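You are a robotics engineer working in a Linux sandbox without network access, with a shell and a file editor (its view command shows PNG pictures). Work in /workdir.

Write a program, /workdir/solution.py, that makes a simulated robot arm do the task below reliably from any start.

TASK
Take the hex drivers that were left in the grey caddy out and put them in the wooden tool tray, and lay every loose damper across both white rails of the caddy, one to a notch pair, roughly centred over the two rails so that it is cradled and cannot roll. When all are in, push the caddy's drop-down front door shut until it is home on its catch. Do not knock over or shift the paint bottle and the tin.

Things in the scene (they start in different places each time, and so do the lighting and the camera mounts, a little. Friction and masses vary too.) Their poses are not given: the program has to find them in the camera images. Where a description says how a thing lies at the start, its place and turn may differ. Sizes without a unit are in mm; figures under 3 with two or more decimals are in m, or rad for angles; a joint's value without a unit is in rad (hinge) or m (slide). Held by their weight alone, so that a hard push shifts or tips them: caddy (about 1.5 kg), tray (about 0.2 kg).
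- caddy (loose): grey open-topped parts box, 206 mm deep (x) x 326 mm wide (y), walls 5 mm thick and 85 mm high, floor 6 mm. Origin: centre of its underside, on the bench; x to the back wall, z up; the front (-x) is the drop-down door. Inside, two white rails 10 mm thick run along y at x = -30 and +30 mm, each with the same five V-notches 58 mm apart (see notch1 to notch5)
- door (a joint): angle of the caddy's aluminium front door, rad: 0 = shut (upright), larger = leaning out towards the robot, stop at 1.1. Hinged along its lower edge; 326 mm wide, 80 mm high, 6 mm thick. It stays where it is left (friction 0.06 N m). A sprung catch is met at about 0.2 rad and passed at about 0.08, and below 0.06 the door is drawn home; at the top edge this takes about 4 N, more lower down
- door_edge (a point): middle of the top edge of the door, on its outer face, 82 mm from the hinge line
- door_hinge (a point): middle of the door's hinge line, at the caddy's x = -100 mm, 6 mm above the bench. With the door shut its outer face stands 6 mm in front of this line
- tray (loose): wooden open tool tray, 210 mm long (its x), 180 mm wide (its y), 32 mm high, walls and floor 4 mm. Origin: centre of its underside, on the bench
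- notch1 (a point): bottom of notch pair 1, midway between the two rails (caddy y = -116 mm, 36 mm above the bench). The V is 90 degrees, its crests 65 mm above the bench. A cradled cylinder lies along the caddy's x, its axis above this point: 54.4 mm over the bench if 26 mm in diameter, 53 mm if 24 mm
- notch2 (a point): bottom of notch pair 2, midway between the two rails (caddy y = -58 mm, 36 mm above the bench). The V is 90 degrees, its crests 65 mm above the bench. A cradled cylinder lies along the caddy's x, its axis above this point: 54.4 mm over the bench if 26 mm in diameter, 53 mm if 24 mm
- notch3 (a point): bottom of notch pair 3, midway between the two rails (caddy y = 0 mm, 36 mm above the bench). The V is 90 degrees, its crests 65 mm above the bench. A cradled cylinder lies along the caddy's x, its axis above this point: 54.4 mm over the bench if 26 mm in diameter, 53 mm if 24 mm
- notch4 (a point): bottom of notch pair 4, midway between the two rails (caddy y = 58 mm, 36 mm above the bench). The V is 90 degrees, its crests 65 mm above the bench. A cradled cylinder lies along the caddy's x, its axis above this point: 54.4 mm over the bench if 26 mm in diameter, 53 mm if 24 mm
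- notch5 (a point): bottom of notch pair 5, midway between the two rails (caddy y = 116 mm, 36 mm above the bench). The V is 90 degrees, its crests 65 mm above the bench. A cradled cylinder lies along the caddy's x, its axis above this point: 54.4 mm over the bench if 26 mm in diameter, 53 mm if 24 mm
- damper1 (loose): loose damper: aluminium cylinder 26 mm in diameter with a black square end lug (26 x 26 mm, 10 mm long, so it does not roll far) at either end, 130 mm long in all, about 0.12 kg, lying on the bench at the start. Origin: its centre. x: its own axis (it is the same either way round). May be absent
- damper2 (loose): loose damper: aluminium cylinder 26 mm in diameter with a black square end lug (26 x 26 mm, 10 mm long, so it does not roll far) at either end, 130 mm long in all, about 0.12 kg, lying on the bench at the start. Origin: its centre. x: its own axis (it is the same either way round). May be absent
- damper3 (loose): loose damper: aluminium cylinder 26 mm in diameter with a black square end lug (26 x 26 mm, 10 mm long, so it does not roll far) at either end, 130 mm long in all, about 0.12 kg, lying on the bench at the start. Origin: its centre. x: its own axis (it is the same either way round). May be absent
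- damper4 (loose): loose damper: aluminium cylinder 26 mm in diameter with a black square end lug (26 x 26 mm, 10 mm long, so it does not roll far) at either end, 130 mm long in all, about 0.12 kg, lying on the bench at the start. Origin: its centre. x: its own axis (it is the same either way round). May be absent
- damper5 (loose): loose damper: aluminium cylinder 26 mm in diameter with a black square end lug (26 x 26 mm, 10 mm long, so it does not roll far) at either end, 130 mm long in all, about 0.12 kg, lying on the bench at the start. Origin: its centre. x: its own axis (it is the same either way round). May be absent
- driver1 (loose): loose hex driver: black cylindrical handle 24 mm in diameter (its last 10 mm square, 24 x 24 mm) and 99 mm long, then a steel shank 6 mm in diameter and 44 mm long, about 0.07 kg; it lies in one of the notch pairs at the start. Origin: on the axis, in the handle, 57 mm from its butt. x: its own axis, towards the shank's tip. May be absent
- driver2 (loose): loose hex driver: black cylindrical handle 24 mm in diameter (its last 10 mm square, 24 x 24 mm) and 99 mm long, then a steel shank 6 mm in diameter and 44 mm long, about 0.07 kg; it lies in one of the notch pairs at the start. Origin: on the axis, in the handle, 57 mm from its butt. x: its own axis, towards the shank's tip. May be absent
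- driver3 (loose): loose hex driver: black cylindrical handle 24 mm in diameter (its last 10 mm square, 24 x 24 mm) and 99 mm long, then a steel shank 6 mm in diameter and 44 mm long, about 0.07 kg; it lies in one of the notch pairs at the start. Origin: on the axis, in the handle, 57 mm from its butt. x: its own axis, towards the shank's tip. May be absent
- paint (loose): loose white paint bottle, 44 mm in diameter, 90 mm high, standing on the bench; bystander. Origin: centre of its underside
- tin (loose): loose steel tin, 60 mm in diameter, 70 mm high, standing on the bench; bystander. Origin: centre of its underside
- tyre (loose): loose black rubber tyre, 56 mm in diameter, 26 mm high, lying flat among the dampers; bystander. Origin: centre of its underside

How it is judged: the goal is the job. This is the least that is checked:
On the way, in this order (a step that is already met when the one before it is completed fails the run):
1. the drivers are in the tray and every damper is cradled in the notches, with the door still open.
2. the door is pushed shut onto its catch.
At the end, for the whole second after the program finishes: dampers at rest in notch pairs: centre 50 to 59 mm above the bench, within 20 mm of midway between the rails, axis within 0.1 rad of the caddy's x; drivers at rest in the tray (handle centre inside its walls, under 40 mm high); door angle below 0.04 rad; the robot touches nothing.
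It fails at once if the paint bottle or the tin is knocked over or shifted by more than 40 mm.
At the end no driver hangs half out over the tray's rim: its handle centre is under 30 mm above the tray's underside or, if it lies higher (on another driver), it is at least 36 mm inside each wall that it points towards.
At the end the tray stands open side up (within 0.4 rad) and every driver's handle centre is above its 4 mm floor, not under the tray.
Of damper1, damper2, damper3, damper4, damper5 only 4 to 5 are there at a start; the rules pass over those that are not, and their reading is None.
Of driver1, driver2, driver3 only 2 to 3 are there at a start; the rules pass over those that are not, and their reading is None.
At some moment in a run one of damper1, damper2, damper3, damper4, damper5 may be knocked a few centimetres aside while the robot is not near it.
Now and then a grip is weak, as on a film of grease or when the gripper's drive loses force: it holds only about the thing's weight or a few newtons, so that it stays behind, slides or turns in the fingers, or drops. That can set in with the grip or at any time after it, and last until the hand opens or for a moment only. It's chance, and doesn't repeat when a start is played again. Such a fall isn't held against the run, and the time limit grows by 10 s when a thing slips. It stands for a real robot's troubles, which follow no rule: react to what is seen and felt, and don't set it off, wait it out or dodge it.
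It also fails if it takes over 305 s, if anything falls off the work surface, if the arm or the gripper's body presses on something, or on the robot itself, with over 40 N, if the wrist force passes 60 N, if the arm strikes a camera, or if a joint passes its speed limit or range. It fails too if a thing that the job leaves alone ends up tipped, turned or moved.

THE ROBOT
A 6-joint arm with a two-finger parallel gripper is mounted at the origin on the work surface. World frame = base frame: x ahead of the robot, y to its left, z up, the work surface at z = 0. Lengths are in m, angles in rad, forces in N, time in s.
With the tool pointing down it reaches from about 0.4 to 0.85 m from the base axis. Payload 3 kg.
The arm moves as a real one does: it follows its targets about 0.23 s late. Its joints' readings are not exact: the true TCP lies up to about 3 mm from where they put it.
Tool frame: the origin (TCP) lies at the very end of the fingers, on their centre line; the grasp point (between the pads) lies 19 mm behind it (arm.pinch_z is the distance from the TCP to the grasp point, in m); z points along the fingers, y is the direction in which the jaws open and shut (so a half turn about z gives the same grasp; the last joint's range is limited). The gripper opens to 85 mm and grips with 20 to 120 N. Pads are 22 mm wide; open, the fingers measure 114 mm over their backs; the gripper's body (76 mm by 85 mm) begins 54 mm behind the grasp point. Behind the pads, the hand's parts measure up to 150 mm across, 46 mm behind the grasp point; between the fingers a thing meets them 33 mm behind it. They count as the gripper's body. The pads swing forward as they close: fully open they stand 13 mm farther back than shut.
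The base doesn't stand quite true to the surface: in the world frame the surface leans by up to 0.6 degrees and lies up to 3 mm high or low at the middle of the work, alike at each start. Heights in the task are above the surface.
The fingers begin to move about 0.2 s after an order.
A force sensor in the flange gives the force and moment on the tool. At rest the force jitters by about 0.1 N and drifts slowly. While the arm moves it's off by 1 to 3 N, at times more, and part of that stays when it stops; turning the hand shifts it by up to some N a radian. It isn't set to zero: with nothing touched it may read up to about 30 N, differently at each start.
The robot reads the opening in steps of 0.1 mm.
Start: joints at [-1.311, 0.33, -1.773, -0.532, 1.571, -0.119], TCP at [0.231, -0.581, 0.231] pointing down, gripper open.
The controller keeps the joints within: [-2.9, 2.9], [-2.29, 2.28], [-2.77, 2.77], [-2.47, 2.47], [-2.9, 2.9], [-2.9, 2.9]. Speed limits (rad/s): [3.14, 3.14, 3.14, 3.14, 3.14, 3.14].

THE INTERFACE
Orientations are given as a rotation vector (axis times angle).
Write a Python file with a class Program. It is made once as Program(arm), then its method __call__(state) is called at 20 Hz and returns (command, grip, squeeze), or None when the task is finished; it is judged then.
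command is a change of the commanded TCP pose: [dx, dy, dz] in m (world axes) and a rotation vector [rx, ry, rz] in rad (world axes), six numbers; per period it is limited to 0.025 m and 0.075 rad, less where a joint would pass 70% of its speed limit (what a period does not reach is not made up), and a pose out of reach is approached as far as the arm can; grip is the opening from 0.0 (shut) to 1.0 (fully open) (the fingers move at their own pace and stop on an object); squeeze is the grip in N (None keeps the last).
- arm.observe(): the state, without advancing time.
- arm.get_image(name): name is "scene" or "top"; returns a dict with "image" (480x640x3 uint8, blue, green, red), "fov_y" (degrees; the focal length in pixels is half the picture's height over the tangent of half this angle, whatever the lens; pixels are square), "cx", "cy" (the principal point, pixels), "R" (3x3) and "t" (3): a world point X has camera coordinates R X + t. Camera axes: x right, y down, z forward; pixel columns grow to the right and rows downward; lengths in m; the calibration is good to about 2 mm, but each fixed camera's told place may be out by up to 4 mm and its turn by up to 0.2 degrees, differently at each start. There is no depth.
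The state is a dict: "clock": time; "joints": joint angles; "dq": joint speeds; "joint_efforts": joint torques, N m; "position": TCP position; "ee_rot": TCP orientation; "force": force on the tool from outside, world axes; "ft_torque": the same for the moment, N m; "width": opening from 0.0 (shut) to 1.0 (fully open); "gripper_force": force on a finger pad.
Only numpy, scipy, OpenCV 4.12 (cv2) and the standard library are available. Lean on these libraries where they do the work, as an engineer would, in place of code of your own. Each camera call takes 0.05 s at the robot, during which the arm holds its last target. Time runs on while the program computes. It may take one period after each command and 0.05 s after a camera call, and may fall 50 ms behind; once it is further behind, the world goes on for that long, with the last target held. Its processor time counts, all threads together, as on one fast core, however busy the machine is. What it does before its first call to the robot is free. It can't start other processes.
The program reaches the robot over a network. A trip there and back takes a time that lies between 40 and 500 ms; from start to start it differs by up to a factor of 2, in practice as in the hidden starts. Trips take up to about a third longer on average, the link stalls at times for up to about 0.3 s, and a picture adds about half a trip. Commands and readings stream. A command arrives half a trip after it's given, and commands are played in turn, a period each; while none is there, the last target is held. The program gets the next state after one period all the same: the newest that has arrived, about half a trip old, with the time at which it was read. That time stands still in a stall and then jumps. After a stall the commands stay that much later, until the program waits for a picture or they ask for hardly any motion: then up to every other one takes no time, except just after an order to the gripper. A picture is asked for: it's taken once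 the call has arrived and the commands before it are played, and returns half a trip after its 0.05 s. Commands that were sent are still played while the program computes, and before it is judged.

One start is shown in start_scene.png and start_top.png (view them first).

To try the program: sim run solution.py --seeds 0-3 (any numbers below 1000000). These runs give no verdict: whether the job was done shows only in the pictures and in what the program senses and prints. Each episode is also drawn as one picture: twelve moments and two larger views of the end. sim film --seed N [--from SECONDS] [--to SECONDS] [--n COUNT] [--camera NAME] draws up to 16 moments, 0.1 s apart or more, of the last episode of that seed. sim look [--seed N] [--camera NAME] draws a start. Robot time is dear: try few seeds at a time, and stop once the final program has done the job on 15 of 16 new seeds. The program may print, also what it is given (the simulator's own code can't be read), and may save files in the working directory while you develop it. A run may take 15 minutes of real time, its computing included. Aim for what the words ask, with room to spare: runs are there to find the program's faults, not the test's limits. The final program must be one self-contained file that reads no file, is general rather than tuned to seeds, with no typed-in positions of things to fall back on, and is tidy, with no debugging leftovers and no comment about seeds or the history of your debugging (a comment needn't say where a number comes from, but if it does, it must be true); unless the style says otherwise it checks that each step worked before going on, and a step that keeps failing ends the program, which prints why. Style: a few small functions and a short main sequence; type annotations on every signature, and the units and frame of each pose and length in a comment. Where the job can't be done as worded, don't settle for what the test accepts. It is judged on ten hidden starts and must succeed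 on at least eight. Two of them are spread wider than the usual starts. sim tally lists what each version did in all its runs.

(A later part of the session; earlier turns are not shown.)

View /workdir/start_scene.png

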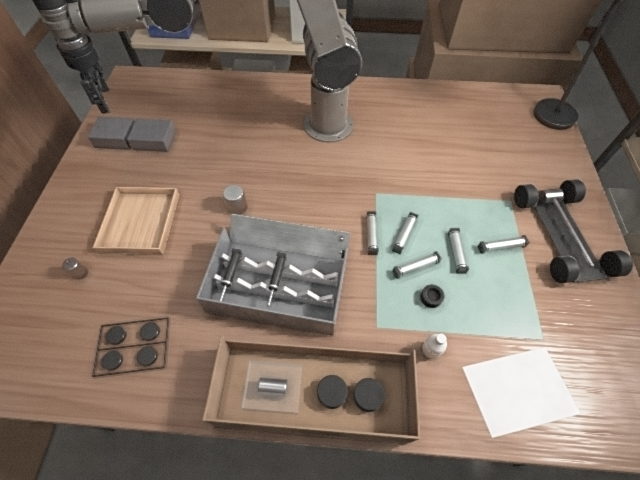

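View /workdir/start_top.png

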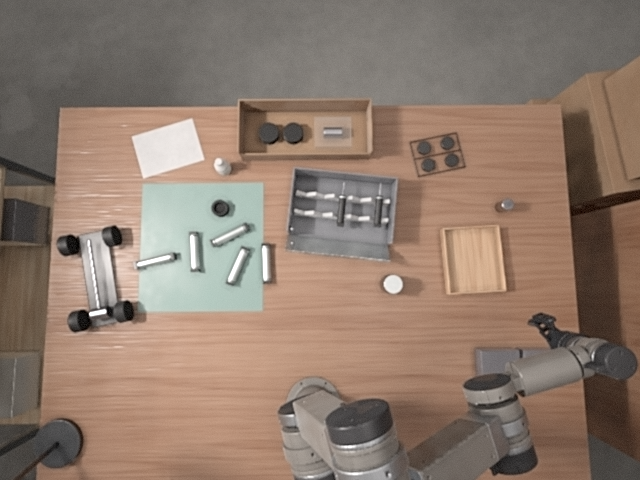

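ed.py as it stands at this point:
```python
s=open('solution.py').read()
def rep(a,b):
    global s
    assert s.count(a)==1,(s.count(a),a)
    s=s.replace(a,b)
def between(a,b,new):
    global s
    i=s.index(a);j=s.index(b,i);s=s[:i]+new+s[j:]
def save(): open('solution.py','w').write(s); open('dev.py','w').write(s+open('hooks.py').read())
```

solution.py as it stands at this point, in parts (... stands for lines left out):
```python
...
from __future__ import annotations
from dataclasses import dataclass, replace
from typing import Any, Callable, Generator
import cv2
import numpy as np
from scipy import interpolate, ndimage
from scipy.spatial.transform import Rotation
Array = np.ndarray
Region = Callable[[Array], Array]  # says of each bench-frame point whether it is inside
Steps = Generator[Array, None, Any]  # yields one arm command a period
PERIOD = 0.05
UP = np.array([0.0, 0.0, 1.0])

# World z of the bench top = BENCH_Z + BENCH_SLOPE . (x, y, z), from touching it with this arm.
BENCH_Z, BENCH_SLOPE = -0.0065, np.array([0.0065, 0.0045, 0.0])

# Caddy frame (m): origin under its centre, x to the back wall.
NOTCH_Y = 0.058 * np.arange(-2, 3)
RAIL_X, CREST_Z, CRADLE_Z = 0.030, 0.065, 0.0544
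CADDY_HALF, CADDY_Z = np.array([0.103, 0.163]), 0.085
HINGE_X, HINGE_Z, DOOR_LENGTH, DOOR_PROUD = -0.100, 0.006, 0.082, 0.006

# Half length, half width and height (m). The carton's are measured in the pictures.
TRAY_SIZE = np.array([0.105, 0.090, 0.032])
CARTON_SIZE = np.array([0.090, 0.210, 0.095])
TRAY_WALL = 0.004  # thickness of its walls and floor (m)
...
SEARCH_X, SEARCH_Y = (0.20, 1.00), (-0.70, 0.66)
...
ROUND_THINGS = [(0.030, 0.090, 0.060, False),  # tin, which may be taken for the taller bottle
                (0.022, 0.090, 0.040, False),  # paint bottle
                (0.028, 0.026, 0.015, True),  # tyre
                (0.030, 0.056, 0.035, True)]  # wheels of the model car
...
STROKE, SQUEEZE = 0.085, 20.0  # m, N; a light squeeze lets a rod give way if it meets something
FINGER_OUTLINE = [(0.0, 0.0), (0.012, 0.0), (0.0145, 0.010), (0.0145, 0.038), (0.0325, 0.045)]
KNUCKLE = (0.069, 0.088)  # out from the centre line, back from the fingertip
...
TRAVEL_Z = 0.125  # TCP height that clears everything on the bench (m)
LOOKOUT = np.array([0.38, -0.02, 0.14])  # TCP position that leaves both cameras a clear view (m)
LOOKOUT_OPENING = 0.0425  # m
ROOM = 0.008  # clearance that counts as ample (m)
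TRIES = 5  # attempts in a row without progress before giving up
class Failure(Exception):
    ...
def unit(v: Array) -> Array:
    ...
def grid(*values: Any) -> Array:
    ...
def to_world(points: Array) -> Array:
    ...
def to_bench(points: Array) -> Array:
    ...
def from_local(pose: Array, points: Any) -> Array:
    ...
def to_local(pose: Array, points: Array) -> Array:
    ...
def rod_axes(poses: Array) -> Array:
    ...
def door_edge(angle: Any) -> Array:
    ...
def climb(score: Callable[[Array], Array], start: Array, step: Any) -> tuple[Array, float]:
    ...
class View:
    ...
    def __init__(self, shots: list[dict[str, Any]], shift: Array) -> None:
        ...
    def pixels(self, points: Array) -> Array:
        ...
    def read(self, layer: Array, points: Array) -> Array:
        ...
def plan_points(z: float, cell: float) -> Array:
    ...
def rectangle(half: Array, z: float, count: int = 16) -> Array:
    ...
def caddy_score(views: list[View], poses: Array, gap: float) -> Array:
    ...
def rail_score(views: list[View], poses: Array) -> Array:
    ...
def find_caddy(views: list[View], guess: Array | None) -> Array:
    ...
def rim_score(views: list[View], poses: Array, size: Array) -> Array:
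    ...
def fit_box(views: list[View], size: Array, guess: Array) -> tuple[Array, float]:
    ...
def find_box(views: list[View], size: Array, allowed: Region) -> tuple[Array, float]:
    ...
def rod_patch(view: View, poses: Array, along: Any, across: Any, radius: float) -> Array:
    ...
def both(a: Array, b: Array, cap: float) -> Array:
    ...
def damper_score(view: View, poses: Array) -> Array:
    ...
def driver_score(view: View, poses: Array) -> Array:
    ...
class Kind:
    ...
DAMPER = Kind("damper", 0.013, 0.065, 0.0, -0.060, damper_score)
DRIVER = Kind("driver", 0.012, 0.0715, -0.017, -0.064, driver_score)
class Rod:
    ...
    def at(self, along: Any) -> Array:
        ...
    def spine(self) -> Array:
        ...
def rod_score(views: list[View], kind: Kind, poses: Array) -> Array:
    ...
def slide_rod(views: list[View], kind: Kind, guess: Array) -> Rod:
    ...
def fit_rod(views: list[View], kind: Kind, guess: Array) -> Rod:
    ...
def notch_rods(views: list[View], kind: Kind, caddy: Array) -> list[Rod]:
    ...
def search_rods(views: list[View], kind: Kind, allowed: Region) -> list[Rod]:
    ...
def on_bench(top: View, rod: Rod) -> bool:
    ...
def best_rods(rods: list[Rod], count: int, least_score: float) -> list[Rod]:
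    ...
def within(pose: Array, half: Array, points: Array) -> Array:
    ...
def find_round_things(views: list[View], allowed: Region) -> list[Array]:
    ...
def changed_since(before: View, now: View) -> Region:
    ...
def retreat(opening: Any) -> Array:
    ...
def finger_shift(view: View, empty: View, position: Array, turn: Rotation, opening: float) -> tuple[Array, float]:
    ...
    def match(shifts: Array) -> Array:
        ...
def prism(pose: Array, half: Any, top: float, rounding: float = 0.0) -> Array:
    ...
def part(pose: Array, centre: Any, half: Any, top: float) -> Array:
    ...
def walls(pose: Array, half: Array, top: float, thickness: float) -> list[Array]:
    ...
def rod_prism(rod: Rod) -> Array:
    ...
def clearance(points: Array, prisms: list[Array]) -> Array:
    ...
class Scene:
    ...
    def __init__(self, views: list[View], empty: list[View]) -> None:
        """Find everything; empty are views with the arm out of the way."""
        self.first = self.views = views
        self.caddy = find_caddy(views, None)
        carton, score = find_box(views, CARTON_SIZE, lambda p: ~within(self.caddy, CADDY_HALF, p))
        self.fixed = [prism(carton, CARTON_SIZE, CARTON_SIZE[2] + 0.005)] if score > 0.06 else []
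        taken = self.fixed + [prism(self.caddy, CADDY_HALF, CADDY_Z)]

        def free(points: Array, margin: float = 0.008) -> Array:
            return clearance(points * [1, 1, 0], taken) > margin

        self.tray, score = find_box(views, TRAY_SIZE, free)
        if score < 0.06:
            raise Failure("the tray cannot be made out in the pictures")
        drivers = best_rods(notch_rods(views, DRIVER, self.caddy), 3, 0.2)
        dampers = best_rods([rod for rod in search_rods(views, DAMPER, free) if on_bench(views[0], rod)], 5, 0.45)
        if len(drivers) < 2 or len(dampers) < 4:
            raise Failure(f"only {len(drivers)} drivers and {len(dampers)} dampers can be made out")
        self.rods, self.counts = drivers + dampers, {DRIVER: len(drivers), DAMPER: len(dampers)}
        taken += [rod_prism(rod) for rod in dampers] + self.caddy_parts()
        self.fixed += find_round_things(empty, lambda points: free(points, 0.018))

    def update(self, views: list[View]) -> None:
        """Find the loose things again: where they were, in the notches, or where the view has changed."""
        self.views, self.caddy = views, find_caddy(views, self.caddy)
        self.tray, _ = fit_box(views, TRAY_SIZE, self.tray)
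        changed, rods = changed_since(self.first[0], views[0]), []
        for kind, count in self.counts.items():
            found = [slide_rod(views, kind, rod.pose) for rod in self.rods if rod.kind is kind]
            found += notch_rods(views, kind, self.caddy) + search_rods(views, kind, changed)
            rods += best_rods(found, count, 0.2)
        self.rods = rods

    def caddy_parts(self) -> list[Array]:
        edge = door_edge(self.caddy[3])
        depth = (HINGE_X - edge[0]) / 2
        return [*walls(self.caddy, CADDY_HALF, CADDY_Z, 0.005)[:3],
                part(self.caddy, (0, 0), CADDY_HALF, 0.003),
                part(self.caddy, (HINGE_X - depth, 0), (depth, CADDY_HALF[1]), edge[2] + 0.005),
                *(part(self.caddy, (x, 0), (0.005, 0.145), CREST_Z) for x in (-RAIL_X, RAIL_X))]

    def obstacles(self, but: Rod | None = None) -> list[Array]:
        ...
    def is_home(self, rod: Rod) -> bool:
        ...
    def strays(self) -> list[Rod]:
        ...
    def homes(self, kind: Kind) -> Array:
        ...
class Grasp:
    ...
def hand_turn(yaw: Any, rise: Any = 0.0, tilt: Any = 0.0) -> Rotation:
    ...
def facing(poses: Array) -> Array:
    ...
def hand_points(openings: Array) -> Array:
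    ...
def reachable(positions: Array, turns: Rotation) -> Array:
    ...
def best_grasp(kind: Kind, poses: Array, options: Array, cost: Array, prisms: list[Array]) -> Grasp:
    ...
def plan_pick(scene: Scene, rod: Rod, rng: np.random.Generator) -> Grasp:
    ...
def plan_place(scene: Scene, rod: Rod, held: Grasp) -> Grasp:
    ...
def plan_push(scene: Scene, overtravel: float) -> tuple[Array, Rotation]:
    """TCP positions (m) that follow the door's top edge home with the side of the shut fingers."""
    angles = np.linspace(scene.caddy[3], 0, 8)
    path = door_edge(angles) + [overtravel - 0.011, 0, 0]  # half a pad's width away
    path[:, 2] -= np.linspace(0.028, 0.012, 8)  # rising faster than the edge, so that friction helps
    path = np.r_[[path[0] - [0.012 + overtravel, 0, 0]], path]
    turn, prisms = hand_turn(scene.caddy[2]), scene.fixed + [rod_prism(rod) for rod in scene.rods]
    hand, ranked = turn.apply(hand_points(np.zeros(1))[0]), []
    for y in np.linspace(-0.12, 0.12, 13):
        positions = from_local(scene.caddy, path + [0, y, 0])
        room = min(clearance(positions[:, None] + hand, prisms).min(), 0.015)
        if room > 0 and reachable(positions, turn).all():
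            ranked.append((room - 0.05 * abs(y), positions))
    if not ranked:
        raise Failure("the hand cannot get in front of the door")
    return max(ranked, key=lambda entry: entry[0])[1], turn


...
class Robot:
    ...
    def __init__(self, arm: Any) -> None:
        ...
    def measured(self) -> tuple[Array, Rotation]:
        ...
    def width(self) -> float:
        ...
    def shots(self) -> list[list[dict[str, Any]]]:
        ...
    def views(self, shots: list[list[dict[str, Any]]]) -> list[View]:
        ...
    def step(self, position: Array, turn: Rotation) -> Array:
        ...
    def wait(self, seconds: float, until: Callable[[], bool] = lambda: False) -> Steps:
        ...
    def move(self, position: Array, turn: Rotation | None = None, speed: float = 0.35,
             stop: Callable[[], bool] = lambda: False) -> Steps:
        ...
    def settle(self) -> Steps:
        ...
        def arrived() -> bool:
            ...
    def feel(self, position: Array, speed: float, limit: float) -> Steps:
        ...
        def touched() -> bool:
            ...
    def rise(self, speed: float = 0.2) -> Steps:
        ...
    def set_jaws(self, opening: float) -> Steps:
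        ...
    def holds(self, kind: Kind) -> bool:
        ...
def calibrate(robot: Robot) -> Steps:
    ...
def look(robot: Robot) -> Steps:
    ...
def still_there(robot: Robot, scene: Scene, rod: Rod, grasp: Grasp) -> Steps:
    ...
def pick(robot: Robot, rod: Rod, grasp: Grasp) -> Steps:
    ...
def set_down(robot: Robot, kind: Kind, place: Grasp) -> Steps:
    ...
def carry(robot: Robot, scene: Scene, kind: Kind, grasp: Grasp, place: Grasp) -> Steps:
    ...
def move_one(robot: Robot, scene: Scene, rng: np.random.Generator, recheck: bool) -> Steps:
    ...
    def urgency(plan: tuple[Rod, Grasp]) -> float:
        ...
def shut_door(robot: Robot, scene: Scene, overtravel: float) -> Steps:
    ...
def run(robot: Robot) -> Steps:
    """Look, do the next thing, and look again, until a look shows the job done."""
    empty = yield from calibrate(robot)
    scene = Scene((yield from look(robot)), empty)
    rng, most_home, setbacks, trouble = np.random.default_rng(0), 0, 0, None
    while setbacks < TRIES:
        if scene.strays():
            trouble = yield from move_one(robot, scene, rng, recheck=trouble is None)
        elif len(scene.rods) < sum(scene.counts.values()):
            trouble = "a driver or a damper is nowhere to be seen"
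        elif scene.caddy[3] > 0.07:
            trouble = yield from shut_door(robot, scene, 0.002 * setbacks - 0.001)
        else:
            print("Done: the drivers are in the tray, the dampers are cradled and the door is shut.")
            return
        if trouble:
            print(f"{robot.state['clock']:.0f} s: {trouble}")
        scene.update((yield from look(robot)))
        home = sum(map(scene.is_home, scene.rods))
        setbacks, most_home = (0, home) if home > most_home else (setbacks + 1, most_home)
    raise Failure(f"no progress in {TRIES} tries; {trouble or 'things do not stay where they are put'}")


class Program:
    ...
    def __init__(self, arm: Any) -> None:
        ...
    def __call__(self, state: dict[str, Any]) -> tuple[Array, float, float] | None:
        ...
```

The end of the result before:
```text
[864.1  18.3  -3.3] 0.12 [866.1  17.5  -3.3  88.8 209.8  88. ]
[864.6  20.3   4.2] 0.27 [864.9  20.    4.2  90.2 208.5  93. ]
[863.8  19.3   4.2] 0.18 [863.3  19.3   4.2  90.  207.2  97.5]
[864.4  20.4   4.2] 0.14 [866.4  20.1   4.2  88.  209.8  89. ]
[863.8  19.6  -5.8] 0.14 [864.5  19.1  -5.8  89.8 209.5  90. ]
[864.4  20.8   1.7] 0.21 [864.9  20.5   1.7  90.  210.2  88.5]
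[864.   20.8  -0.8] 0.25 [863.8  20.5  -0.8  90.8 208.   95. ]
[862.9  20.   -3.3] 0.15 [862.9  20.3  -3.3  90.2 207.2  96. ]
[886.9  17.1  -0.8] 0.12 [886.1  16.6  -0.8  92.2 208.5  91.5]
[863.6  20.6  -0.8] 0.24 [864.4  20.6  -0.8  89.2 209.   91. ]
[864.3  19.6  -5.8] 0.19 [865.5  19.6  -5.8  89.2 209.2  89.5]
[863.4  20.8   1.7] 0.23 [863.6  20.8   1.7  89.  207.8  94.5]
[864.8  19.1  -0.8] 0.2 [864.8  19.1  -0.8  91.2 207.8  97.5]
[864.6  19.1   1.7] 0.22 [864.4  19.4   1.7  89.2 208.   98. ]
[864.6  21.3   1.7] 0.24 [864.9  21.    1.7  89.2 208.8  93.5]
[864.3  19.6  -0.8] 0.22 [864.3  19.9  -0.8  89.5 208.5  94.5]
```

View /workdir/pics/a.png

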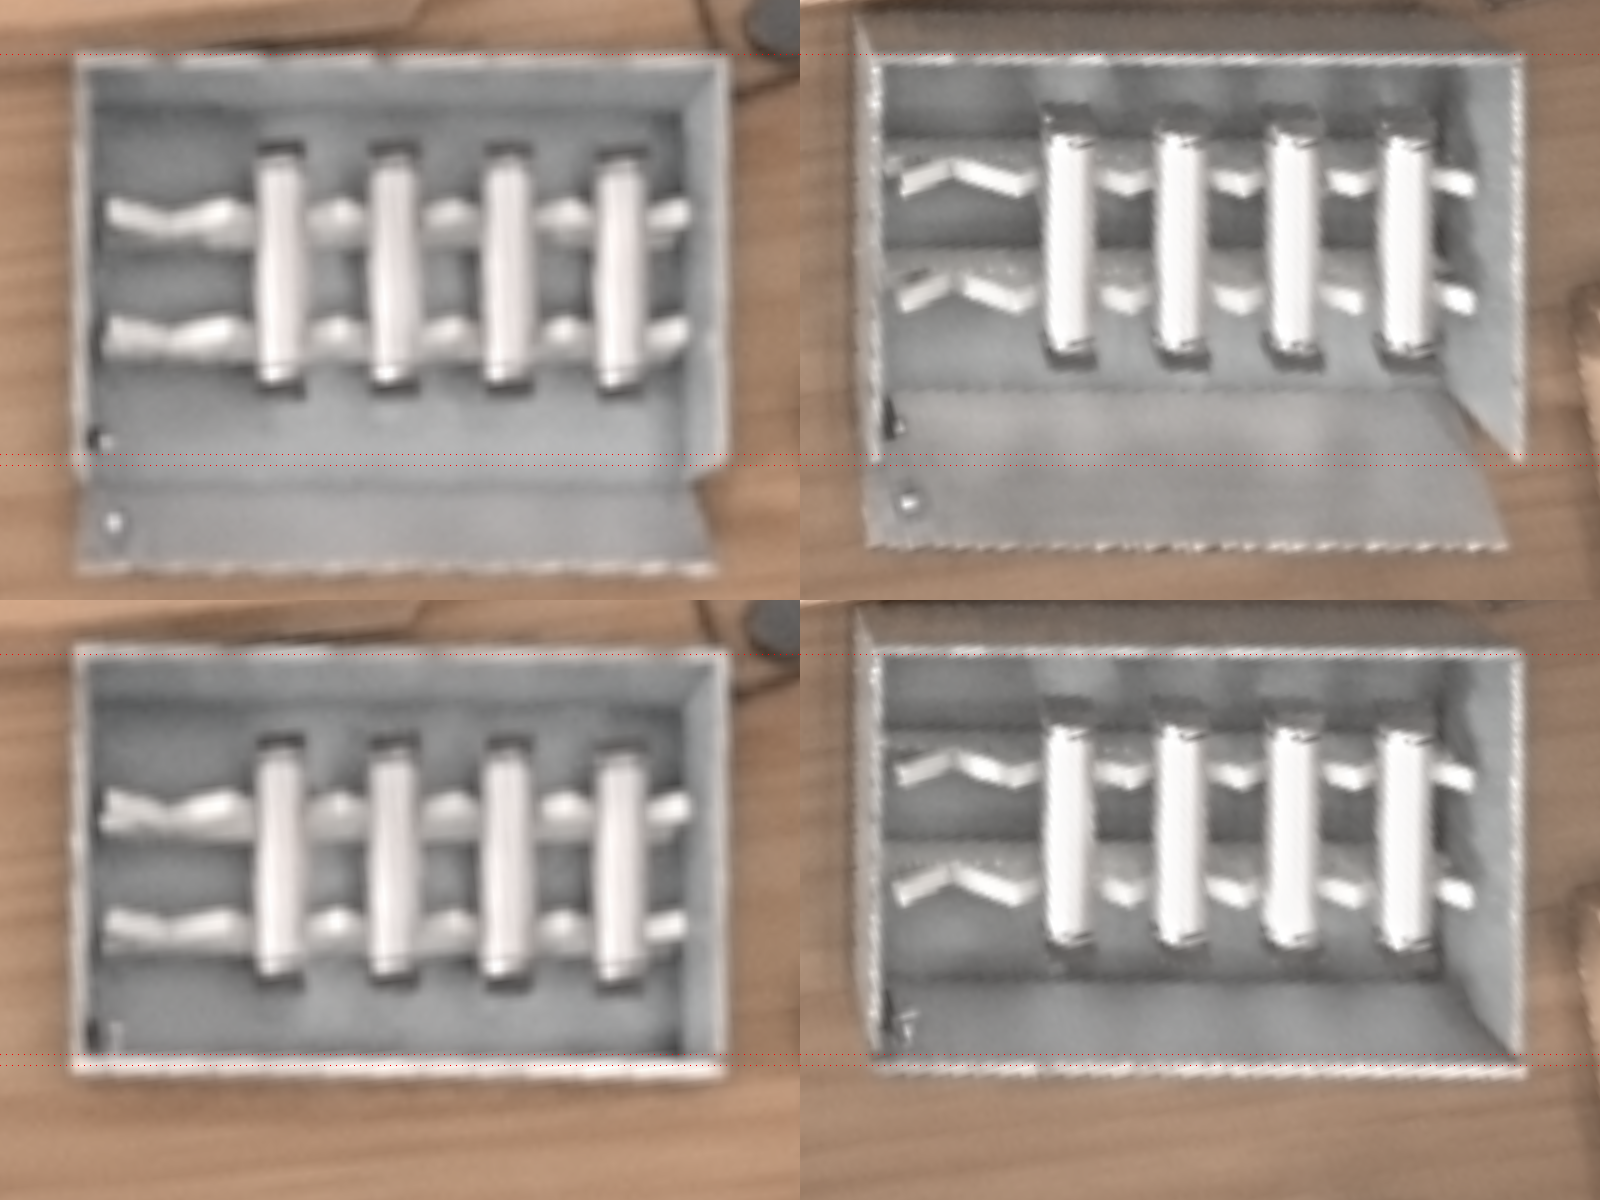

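```bash
cd /workdir; python3 - <<'E'
from ed import *
rep("path[:, 2] -= np.linspace(0.028, 0.012, 8)  # rising faster than the edge, so that friction helps",
    "path[:, 2] -= 0.014 + 0.025 * np.maximum(angles - 0.25, 0)  # rising faster than the edge, friction helps")
rep("scene.caddy[3] > 0.07","scene.caddy[3] > 0.035")
rep("0.002 * setbacks - 0.001","0.002 + 0.001 * setbacks")
rep('''        self.rods = rods

''','''        self.rods = rods
        for rod in rods:
            for pose, half, floor in ((self.tray, TRAY_SIZE, TRAY_WALL), (self.caddy, CADDY_HALF, CADDY_FLOOR)):
                if within(pose, half, rod.pose[:3]):
                    rod.pose[2] = max(rod.pose[2], floor + rod.kind.radius)

''')
rep("CADDY_HALF, CADDY_Z = np.array([0.103, 0.163]), 0.085","CADDY_HALF, CADDY_Z, CADDY_FLOOR = np.array([0.103, 0.163]), 0.085, 0.006")
rep("part(self.caddy, (0, 0), CADDY_HALF, 0.003)","part(self.caddy, (0, 0), CADDY_HALF, CADDY_FLOOR)")
rep("score > 0.06 else","score > 0.08 else");rep("if score < 0.06:","if score < 0.08:")
save()
E
time sim run dev.py --seeds 0-3 > out.txt; cat > summ.py <<'E'
import re,sys
prev=set()
for l in open('out.txt'):
    m=re.match(r'\s*([\d.]+ L\d+ c\S+) (.*)',l)
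    if not m: print(l.rstrip()); continue
    R=re.findall(r'([ar]\*?)\((-?\d+),(-?\d+),(-?\d+)([^)]*)\)=(\S+)',m[2])
    if ' L3 ' in l: prev=[]
    new=[r for r in R if not any(r[0]==p[0] and all(abs(int(r[i])-int(p[i]))<6 for i in (1,2,3)) for p in prev)]
    print('   ',m[1],f"{sum('*' in r[0] for r in R)}/{len(R)} min {min(r[5] for r in R)}",*[f"{r[0]}({r[1]},{r[2]},{r[3]}{r[4]})={r[5]}" for r in new]); prev=R
E
python3 summ.py
```

```text
seed 0: ran (142.93 s, 10.2 s of it while the program computed)
  peaks (forces smoothed over 0.04 s; joint_speed as a share of its limit): {'wrist_N': 10.32, 'joint_speed': 0.62}
  printed:
    id 1623 shifts [-1.5 -1.3  0.9 -1.9]
    12.7 L3 c(640,-160,-0.116,d0.66) 0/6 min 0.58 a(-172,269,13)=1.10 a(-325,447,13)=1.06 a(-74,511,13)=1.09 a(-257,536,13)=1.15 r(14,0,53)=0.67 r(11,59,53)=0.58
    30.9 L4 c(640,-160,-0.116,d0.66) 1/6 min 0.59 r*(-0,-50,16)=1.07
    47.6 L5 c(640,-160,-0.116,d0.66) 2/6 min 0.94 r*(-1,-3,16)=0.94
    65.8 L6 c(640,-160,-0.116,d0.66) 3/6 min 0.88 a*(-1,-116,51)=0.88 a(-327,539,13)=1.09
    83.6 L7 c(640,-160,-0.116,d0.66) 4/6 min 0.88 a*(-0,-59,49)=0.88
    92 s: damper: it slipped out of the fingers
    94.7 L8 c(640,-160,-0.116,d0.66) 4/6 min 0.88
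    111.4 L9 c(641,-160,-0.116,d0.66) 5/6 min 0.84 a*(0,0,51)=0.84
    129.3 L10 c(641,-160,-0.116,d0.66) 6/6 min 0.85 a*(1,59,49)=0.87
    140.0 L11 c(646,-160,-0.120,d0.02) 6/6 min 0.86
    Done: the drivers are in the tray, the dampers are cradled and the door is shut.
seed 1: ran (192.64 s, 15.31 s of it while the program computed)
  peaks (forces smoothed over 0.04 s; joint_speed as a share of its limit): {'wrist_N': 7.91, 'joint_speed': 0.59}
  printed:
    id 1624 shifts [-2.2  0.8  0.8  1.3]
    12.3 L3 c(632,-82,0.113,d0.72) 0/8 min 0.56 a(-226,309,13)=0.75 a(67,361,13)=1.03 a(-144,426,13)=0.95 a(-32,427,13)=0.83 a(-68,594,13)=0.68 r(10,-116,53)=0.59 r(16,-0,53)=0.56 r(9,58,53)=0.58
    29.6 L4 c(632,-82,0.114,d0.72) 1/8 min 0.60 r*(1,-46,16)=1.11
    46.1 L5 c(632,-82,0.113,d0.72) 2/8 min 0.59 a(-99,656,13)=0.78 r*(2,49,16)=1.10
            tight [room 8.0 al -10 d 14 op 40 tilt 0.22] [room 3.5 al -10 d 14 op 32 tilt 0.00]
    62.5 L6 c(632,-81,0.113,d0.72) 3/8 min 0.74 r*(0,2,16)=1.11
    80.1 L7 c(632,-81,0.113,d0.72) 4/8 min 0.74 a*(1,-114,55)=0.74
    96.7 L8 c(632,-81,0.113,d0.72) 5/8 min 0.74 a*(3,-56,57)=0.76
    113.2 L9 c(632,-81,0.111,d0.72) 6/8 min 0.71 a*(2,1,54)=0.71
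    129.5 L10 c(632,-81,0.113,d0.72) 7/8 min 0.67 a*(0,56,54)=0.67
            tight [room 8.0 al 0 d 5 op 42 tilt 0.12] [room 8.0 al 0 d 5 op 34 tilt 0.00]
    147.0 L11 c(632,-81,0.113,d0.72) 8/8 min 0.66 a*(1,114,54)=0.66
    157.7 L12 c(637,-80,0.110,d0.04) 8/8 min 0.63 a*(3,116,47)=0.63
    165.6 L13 c(643,-79,0.106,d0.04) 8/8 min 0.67 a*(-1,116,54)=0.67
    173.5 L14 c(649,-78,0.103,d0.04) 8/8 min 0.65
    181.8 L15 c(657,-76,0.099,d0.05) 8/8 min 0.66
    189.8 L16 c(666,-75,0.093,d0.04) 8/8 min 0.69
    Gave up: no progress in 5 tries; things do not stay where they are put.
seed 2: ran (196.36 s, 15.77 s of it while the program computed)
  peaks (forces smoothed over 0.04 s; joint_speed as a share of its limit): {'wrist_N': 6.69, 'joint_speed': 0.5}
  printed:
    id 1627 shifts [-1.  -1.7  1.8  0.9]
    12.7 L3 c(573,-111,-0.100,d0.52) 0/8 min 0.62 a(-152,368,13)=0.95 a(-11,423,13)=1.13 a(-266,431,13)=0.98 a(-167,580,13)=1.06 a(-118,597,13)=1.10 r(13,-115,53)=0.68 r(18,0,53)=0.66 r(14,59,53)=0.62
    29.7 L4 c(573,-111,-0.099,d0.53) 1/8 min 0.62 r*(1,-46,16)=0.98
            tight [room 8.0 al -17 d 14 op 40 tilt 0.22] [room 4.0 al -17 d 14 op 32 tilt 0.00]
    45.4 L5 c(573,-110,-0.097,d0.53) 2/8 min 0.57 r*(-1,2,16)=0.91
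            tight [room 8.0 al -17 d 14 op 40 tilt 0.00] [room 4.0 al -17 d 14 op 32 tilt 0.00]
    60.8 L6 c(573,-110,-0.099,d0.53) 3/8 min 0.78 a(-198,611,13)=1.10 r*(1,50,16)=0.78
    79.5 L7 c(573,-110,-0.097,d0.53) 4/8 min 0.79 a*(-0,-115,54)=0.97
    96.4 L8 c(573,-110,-0.097,d0.53) 5/8 min 0.78 a*(2,-58,53)=0.93
    113.6 L9 c(573,-110,-0.097,d0.53) 6/8 min 0.79 a*(2,1,54)=0.94
            tight [room 8.0 al 11 d 9 op 42 tilt 0.00] [room 3.0 al 11 d 9 op 34 tilt 0.00]
    131.1 L10 c(573,-110,-0.097,d0.53) 7/8 min 0.79 a*(2,59,53)=0.92
    148.5 L11 c(573,-110,-0.099,d0.54) 8/8 min 0.79 a*(1,117,54)=0.98
    158.3 L12 c(591,-112,-0.099,d0.21) 8/8 min 0.79
    166.7 L13 c(610,-113,-0.101,d0.22) 8/8 min 0.79
    175.5 L14 c(630,-114,-0.106,d0.22) 8/8 min 0.78
    184.4 L15 c(651,-115,-0.114,d0.23) 8/8 min 0.78
    193.4 L16 c(673,-116,-0.117,d0.22) 8/8 min 0.77
    Gave up: no progress in 5 tries; things do not stay where they are put.
seed 3: ran (161.33 s, 12.64 s of it while the program computed)
  peaks (forces smoothed over 0.04 s; joint_speed as a share of its limit): {'wrist_N': 8.22, 'joint_speed': 0.5}
  printed:
    id 1629 shifts [-0.3 -0.2  0.6  0.7]
    12.2 L3 c(629,-86,0.021,d0.77) 0/6 min 0.55 a(72,260,13)=0.99 a(-36,371,13)=1.05 a(-149,444,13)=1.01 a(-294,492,13)=0.99 r(9,-115,53)=0.63 r(11,59,53)=0.55
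    30.1 L4 c(629,-85,0.021,d0.76) 1/6 min 0.65 r*(-0,-49,16)=0.88
            tight [room 8.0 al -10 d 14 op 40 tilt 0.22] [room 6.3 al -10 d 14 op 32 tilt 0.00]
    46.3 L5 c(629,-85,0.020,d0.76) 2/6 min 0.87 a(-51,426,13)=1.06 r*(-2,0,16)=0.99
    64.7 L6 c(629,-85,0.020,d0.76) 3/6 min 0.87 a*(-0,-115,51)=0.95
    81.5 L7 c(629,-85,0.021,d0.76) 4/6 min 0.88 a*(0,-58,52)=0.93
    98.6 L8 c(629,-85,0.021,d0.76) 5/6 min 0.88 a*(3,1,52)=0.91
    116.1 L9 c(629,-85,0.021,d0.77) 6/6 min 0.87 a*(2,60,53)=0.96
    127.0 L10 c(634,-84,0.019,d0.04) 6/6 min 0.88
    134.8 L11 c(639,-83,0.013,d0.04) 6/6 min 0.87
    142.6 L12 c(644,-83,0.013,d0.04) 6/6 min 0.88
    150.7 L13 c(652,-82,0.008,d0.05) 6/6 min 0.87
    158.6 L14 c(661,-81,0.003,d0.05) 6/6 min 0.88
    Gave up: no progress in 5 tries; things do not stay where they are put.
seed 0 drawn, picture: /workdir/pics/film_44_0.png
seed 1 drawn, picture: /workdir/pics/film_44_1.png
seed 2 drawn, picture: /workdir/pics/film_44_2.png
seed 3 drawn, picture: /workdir/pics/film_44_3.png
4 run

real	3m24.081s
user	0m0.022s
sys	0m0.004s
```

```bash
cd /workdir; cat > door.py <<'E'
import pickle,sys,numpy as np
np.set_printoptions(precision=1,suppress=True,linewidth=220)
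for i in sys.argv[1:]:
    L=pickle.load(open(f'data/log_{i}.pkl','rb')); runs=[];on=False
    for a,b in zip(L,L[1:]):
        if a['where'].startswith('shut_door/settle') and not b['where'].startswith('shut_door/settle'): runs.append([]);on=True
        if not b['where'].startswith('shut'): on=False
        if on: runs[-1].append(b)
    for r in runs[:2]:
        f0=np.mean([e['force'] for e in r[:5]],0); r=r[::max(1,len(r)//26)]
        print(i,'x ',np.array([e['position'][0] for e in r])*1e3);print('     z ',np.array([e['position'][2] for e in r])*1e3)
        for k in (0,2): print('     F'+'xyz'[k],np.array([e['force'][k]-f0[k] for e in r]))
E
python3 door.py 1623 1624 1627 1629; cat > doorpic.py <<'E'
from solution import *
import pickle,u,sys
o=[]
for a in sys.argv[1:]:
    i,k=a.split(':');d=pickle.load(open(f'data/look_{i}_{int(k):02d}.pkl','rb'));V=[View(a,s) for a,s in zip(d['shots'],d['shifts'])];c=d['caddy']
    for v,sh in zip(V,d['shots']):
        im=np.mean([s['image'] for s in sh],0); g=from_local(c,grid(.13-np.arange(400)*.0007,.19-np.arange(540)*.0007,[.085]).reshape(400,540,3))
        im=np.stack([v.read(im[...,k],g) for k in range(3)],-1)
        for x in (.103,-.100,-.106): im[int((.13-x)/.0007),::6]=(0,0,255)
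        o.append(im)
cv2.imwrite('pics/a.png',u.grid(o,4).astype('uint8'))
E
python3 doorpic.py 27918:10 1623:11 1624:12 1624:16 1627:12 1629:12
```

View /workdir/pics/a.png

```text
1623 x  [463.7 463.6 463.2 466.5 469.8 473.6 476.2 477.4 478.8 481.6 484.5 487.4 489.2 490.8 493.4 495.6 497.7 500.4 502.6 505.3 508.  510.7 513.3 516.6 520.1 523.4 525.4 526.1 526.2 526.3 526.2]
     z  [39.4 38.6 37.9 38.5 38.4 38.5 38.5 37.6 38.7 42.5 46.3 49.8 51.9 53.5 55.9 57.9 59.6 61.7 63.4 64.9 66.2 67.3 68.3 69.9 71.8 72.3 71.3 70.7 70.5 70.4 70.3]
     Fx [-0.4  0.3 -0.5 -1.5 -0.3 -0.8 -6.9 -8.1 -5.5 -1.3 -2.2 -1.1 -1.8 -1.8 -1.7 -2.3 -2.1 -1.5 -2.  -3.  -1.9 -2.4 -5.6 -4.5 -2.7 -2.  -1.5 -1.1 -0.9 -0.6 -0.6]
     Fz [-0.1  0.4  0.  -0.6 -0.6 -1.1  5.5  7.   2.  -2.3 -1.3 -1.8 -2.3 -2.2 -1.7 -1.9 -2.4 -2.  -1.8 -1.9 -1.6 -1.8 -3.2 -4.5 -2.3  0.  -0.1 -0.2 -0.4 -0.3 -0.5]
1624 x  [451.9 451.6 451.4 454.1 458.2 462.3 464.2 465.4 468.4 469.3 472.3 473.1 474.6 476.6 478.3 480.6 482.9 485.  487.5 490.1 492.6 494.9 498.1 500.1 503.3 506.8 510.2 514.2 516.7 517.9 518.2 518.2 515.6]
     z  [34.5 34.  33.6 33.7 33.8 33.8 33.4 33.6 37.8 39.  43.2 44.1 45.8 48.2 50.1 52.3 54.5 56.5 58.6 60.7 62.6 64.  65.8 66.6 67.7 69.2 70.6 72.5 72.7 72.5 72.5 72.5 70.6]
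     Fx [ 0.   0.1  0.4  0.7 -0.6 -0.1  0.1 -2.  -1.3 -1.4 -2.  -1.4 -1.1 -1.3 -1.2 -1.4 -1.9 -1.1 -2.3 -1.  -1.7 -1.4 -2.1 -5.3 -3.6 -3.1 -1.2 -0.4 -5.2 -6.2 -6.5 -6.2  0.5]
     Fz [ 0.2 -0.3  0.2 -0.8 -0.5 -0.2 -0.  -2.2 -1.2 -1.  -1.5 -2.4 -1.8 -1.5 -1.6 -1.5 -1.7 -1.2 -1.5 -1.9 -1.3 -1.4 -1.6 -2.6 -3.8 -2.1 -1.5 -0.5  5.4  4.4  4.7  4.4 -0.5]
1624 x  [505.5 505.4 505.3 505.3 505.2 505.  504.8 505.  506.6 508.1 509.4 510.9 512.1 513.5 515.1 516.2 517.4 518.2 518.9 519.4 519.9 520.2 520.6 520.9 521.2 521.6 521.8 522.1 522.4 522.6 522.8 523.  523.2 523.2 523.3 523.4
 523.4 523.5 523.5 523.6 523.6 523.6 523.6 523.6 523.6 523.2 521. ]
     z  [70.9 70.7 70.5 70.3 70.  69.6 69.1 68.8 69.4 69.9 69.9 69.9 70.  70.  70.1 70.1 70.1 70.1 70.1 70.1 70.1 70.1 70.1 70.1 70.1 70.1 70.1 70.2 70.2 70.2 70.2 70.2 70.2 70.2 70.2 70.3 70.3 70.4 70.4 70.4 70.4 70.4 70.4
 70.4 70.4 70.1 68.7]
     Fx [-0.3  0.1 -0.1  0.4 -0.1 -0.1 -0.5 -1.4 -0.8 -0.1 -0.  -0.9 -1.4 -1.  -0.9 -0.6 -0.8 -8.2 -5.4 -5.4 -5.9 -5.7 -5.5 -4.8 -4.1 -4.5 -4.7 -4.8 -4.3 -4.4 -4.6 -5.  -4.4 -4.3 -4.4 -4.4 -4.8 -4.3 -4.6 -4.2 -4.1 -4.3 -4.1
 -4.2 -4.2 -0.4 -0.5]
     Fz [ 0.2  0.1  0.1 -0.1 -0.3  0.   0.1 -0.3 -0.3  0.2 -0.5 -0.6 -1.1 -0.9 -0.9 -0.5 -0.7  0.6  2.2  2.4  1.2  1.1  0.8  0.1 -0.5 -0.8 -1.  -1.5 -2.  -2.4 -2.6 -3.8 -4.  -4.2 -4.2 -4.3 -4.5 -4.4 -4.9 -4.7 -4.7 -4.9 -4.7
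 -4.7 -4.8 -0.   0.1]
1627 x  [404.7 404.4 404.3 406.4 410.6 414.6 416.7 418.3 421.1 423.7 426.4 428.7 431.3 433.6 436.2 438.8 441.1 443.5 446.2 448.9 451.7 454.6 457.7 458.9 459.3 459.5 459.3 458.5]
     z  [48.5 48.2 48.2 48.  48.1 48.2 47.6 47.5 50.6 53.4 56.1 58.2 60.3 62.2 63.8 65.4 66.4 67.  67.8 68.5 69.2 70.1 71.1 71.5 71.6 71.3 70.8 70.3]
     Fx [ 0.5  0.1 -0.   0.2 -0.4 -0.5 -3.1 -2.9 -0.7 -1.3 -0.8 -0.7 -1.6 -0.8 -0.8 -0.9 -3.7 -3.5 -3.3 -3.6 -4.  -3.3 -3.5 -3.6 -3.3 -4.6 -3.3  1. ]
     Fz [-0.2 -0.1  0.1  0.  -0.1 -0.2  2.9  0.3 -0.5 -2.1 -1.4 -2.4 -0.7 -1.4 -1.2 -1.2 -1.9 -4.2 -3.6 -4.1 -2.9 -3.2 -3.  -3.  -3.4  3.1  2.4  0.9]
1627 x  [446.6 446.1 446.  445.8 445.9 449.1 451.7 454.4 456.9 458.9 460.5 460.8 463.2 464.4 465.5 467.4 468.7 469.9 471.1 472.2 473.4 474.7 476.1 477.  477.4 477.6 477.7 477.7 477.7 477.8 475.8]
     z  [67.9 67.2 67.  66.5 66.1 66.7 66.8 66.8 66.9 66.9 67.  67.1 67.4 67.8 68.1 68.7 69.1 69.1 69.2 69.3 69.6 69.8 69.9 70.1 70.1 70.1 70.1 70.1 70.1 70.1 69. ]
     Fx [-0.  -0.1 -0.1  0.1 -0.6  0.1  0.5  0.5 -0.4 -5.4 -4.1 -4.1 -3.5 -3.1 -3.  -2.7 -3.9 -4.2 -3.7 -3.3 -3.3 -3.8 -3.3 -2.7 -3.1 -3.4 -3.5 -3.5 -3.4 -3.2 -0.2]
     Fz [ 0.4  0.  -0.4 -0.4 -0.6 -0.6 -0.3 -0.6 -0.4  1.9  1.1  0.5 -3.8 -3.4 -3.1 -3.2 -3.7 -1.4 -2.9 -3.9 -3.6 -3.1 -2.8 -2.6 -3.4 -3.5 -3.5 -3.9 -3.5 -3.4 -0.5]
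1629 x  [445.9 445.6 445.4 447.5 451.8 455.6 457.7 458.5 460.8 464.  466.5 468.8 471.  473.2 475.5 478.  480.1 482.4 484.9 487.4 489.8 493.  495.7 498.4 501.2 504.2 507.9 511.6 513.8 514.3 514.3 514.3 514.3 512.3]
     z  [30.9 30.4 30.1 30.2 30.2 30.2 29.8 29.1 32.  36.6 40.1 43.  45.8 48.2 50.6 53.1 55.1 57.2 59.2 61.3 62.9 64.8 66.4 67.4 68.2 69.4 71.1 72.9 72.1 71.2 70.8 70.6 70.5 69.1]
     Fx [-0.1 -0.2  0.1  0.1  0.5  0.2 -5.9 -5.1 -1.6 -0.9 -0.5 -0.8 -1.  -0.5 -0.2 -0.2 -0.7 -1.2 -0.9 -1.1 -0.8 -0.6 -1.  -1.  -4.8 -3.8 -2.  -0.3  0.3  0.3  0.3  0.2  0.   0.6]
     Fz [ 0.3 -0.3 -0.4 -0.2  0.2  0.5  6.   1.4 -0.7 -1.2 -1.  -1.3 -0.6 -1.2 -1.1 -1.7 -1.3 -1.5 -0.7 -1.4 -1.2 -1.5 -1.3 -1.2 -4.6 -3.7 -1.9  0.  -0.1  0.3  0.2 -0.4 -0.1  1. ]
1629 x  [502.6 502.4 502.4 502.3 502.2 502.  501.8 502.3 504.4 506.1 507.1 508.7 510.  510.9 512.6 513.2 513.2 515.5 516.  516.5 516.8 517.1 517.4 517.6 517.8 518.  518.2 518.4 518.7 518.7 518.7 518.7 519.5 519.6 519.6 519.6
 519.6 519.6 519.6 519.7 519.7 519.8 519.8 519.8 519.7 519.8 519.8]
     z  [71.  70.7 70.5 70.3 69.9 69.5 69.  68.9 69.8 70.  70.  70.  70.1 70.1 70.1 70.1 70.1 70.1 70.1 70.1 70.1 70.1 70.1 70.1 70.1 70.1 70.1 70.2 70.2 70.2 70.2 70.2 70.2 70.2 70.2 70.2 70.2 70.2 70.2 70.2 70.2 70.2 70.2
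 70.2 70.2 70.2 70.2]
     Fx [-0.2  0.   0.   0.1  0.1 -0.2 -0.3 -1.  -1.5 -0.4 -0.9 -0.9 -0.5 -0.7 -0.5 -0.1 -0.1 -6.5 -7.1 -6.6 -6.1 -6.  -5.9 -6.4 -6.1 -6.4 -6.4 -6.1 -6.2 -6.1 -6.1 -6.1 -5.7 -6.  -5.7 -6.1 -6.1 -6.1 -6.1 -6.  -6.2 -6.  -5.8
 -6.1 -5.9 -6.  -5.9]
     Fz [-0.1  0.  -0.2  0.2  0.   0.   0.5 -0.6  0.2 -0.2 -0.2 -0.2 -0.6 -0.3 -0.9 -0.  -0.   4.1  3.3  2.7  2.9  3.2  3.3  3.   2.8  2.8  2.1  2.3  1.4  1.5  1.5  1.5  1.4  1.4  1.7  1.5  1.5  1.5  1.5  1.5  1.6  1.6  1.6
  1.5  1.7  1.4  1.4]
```

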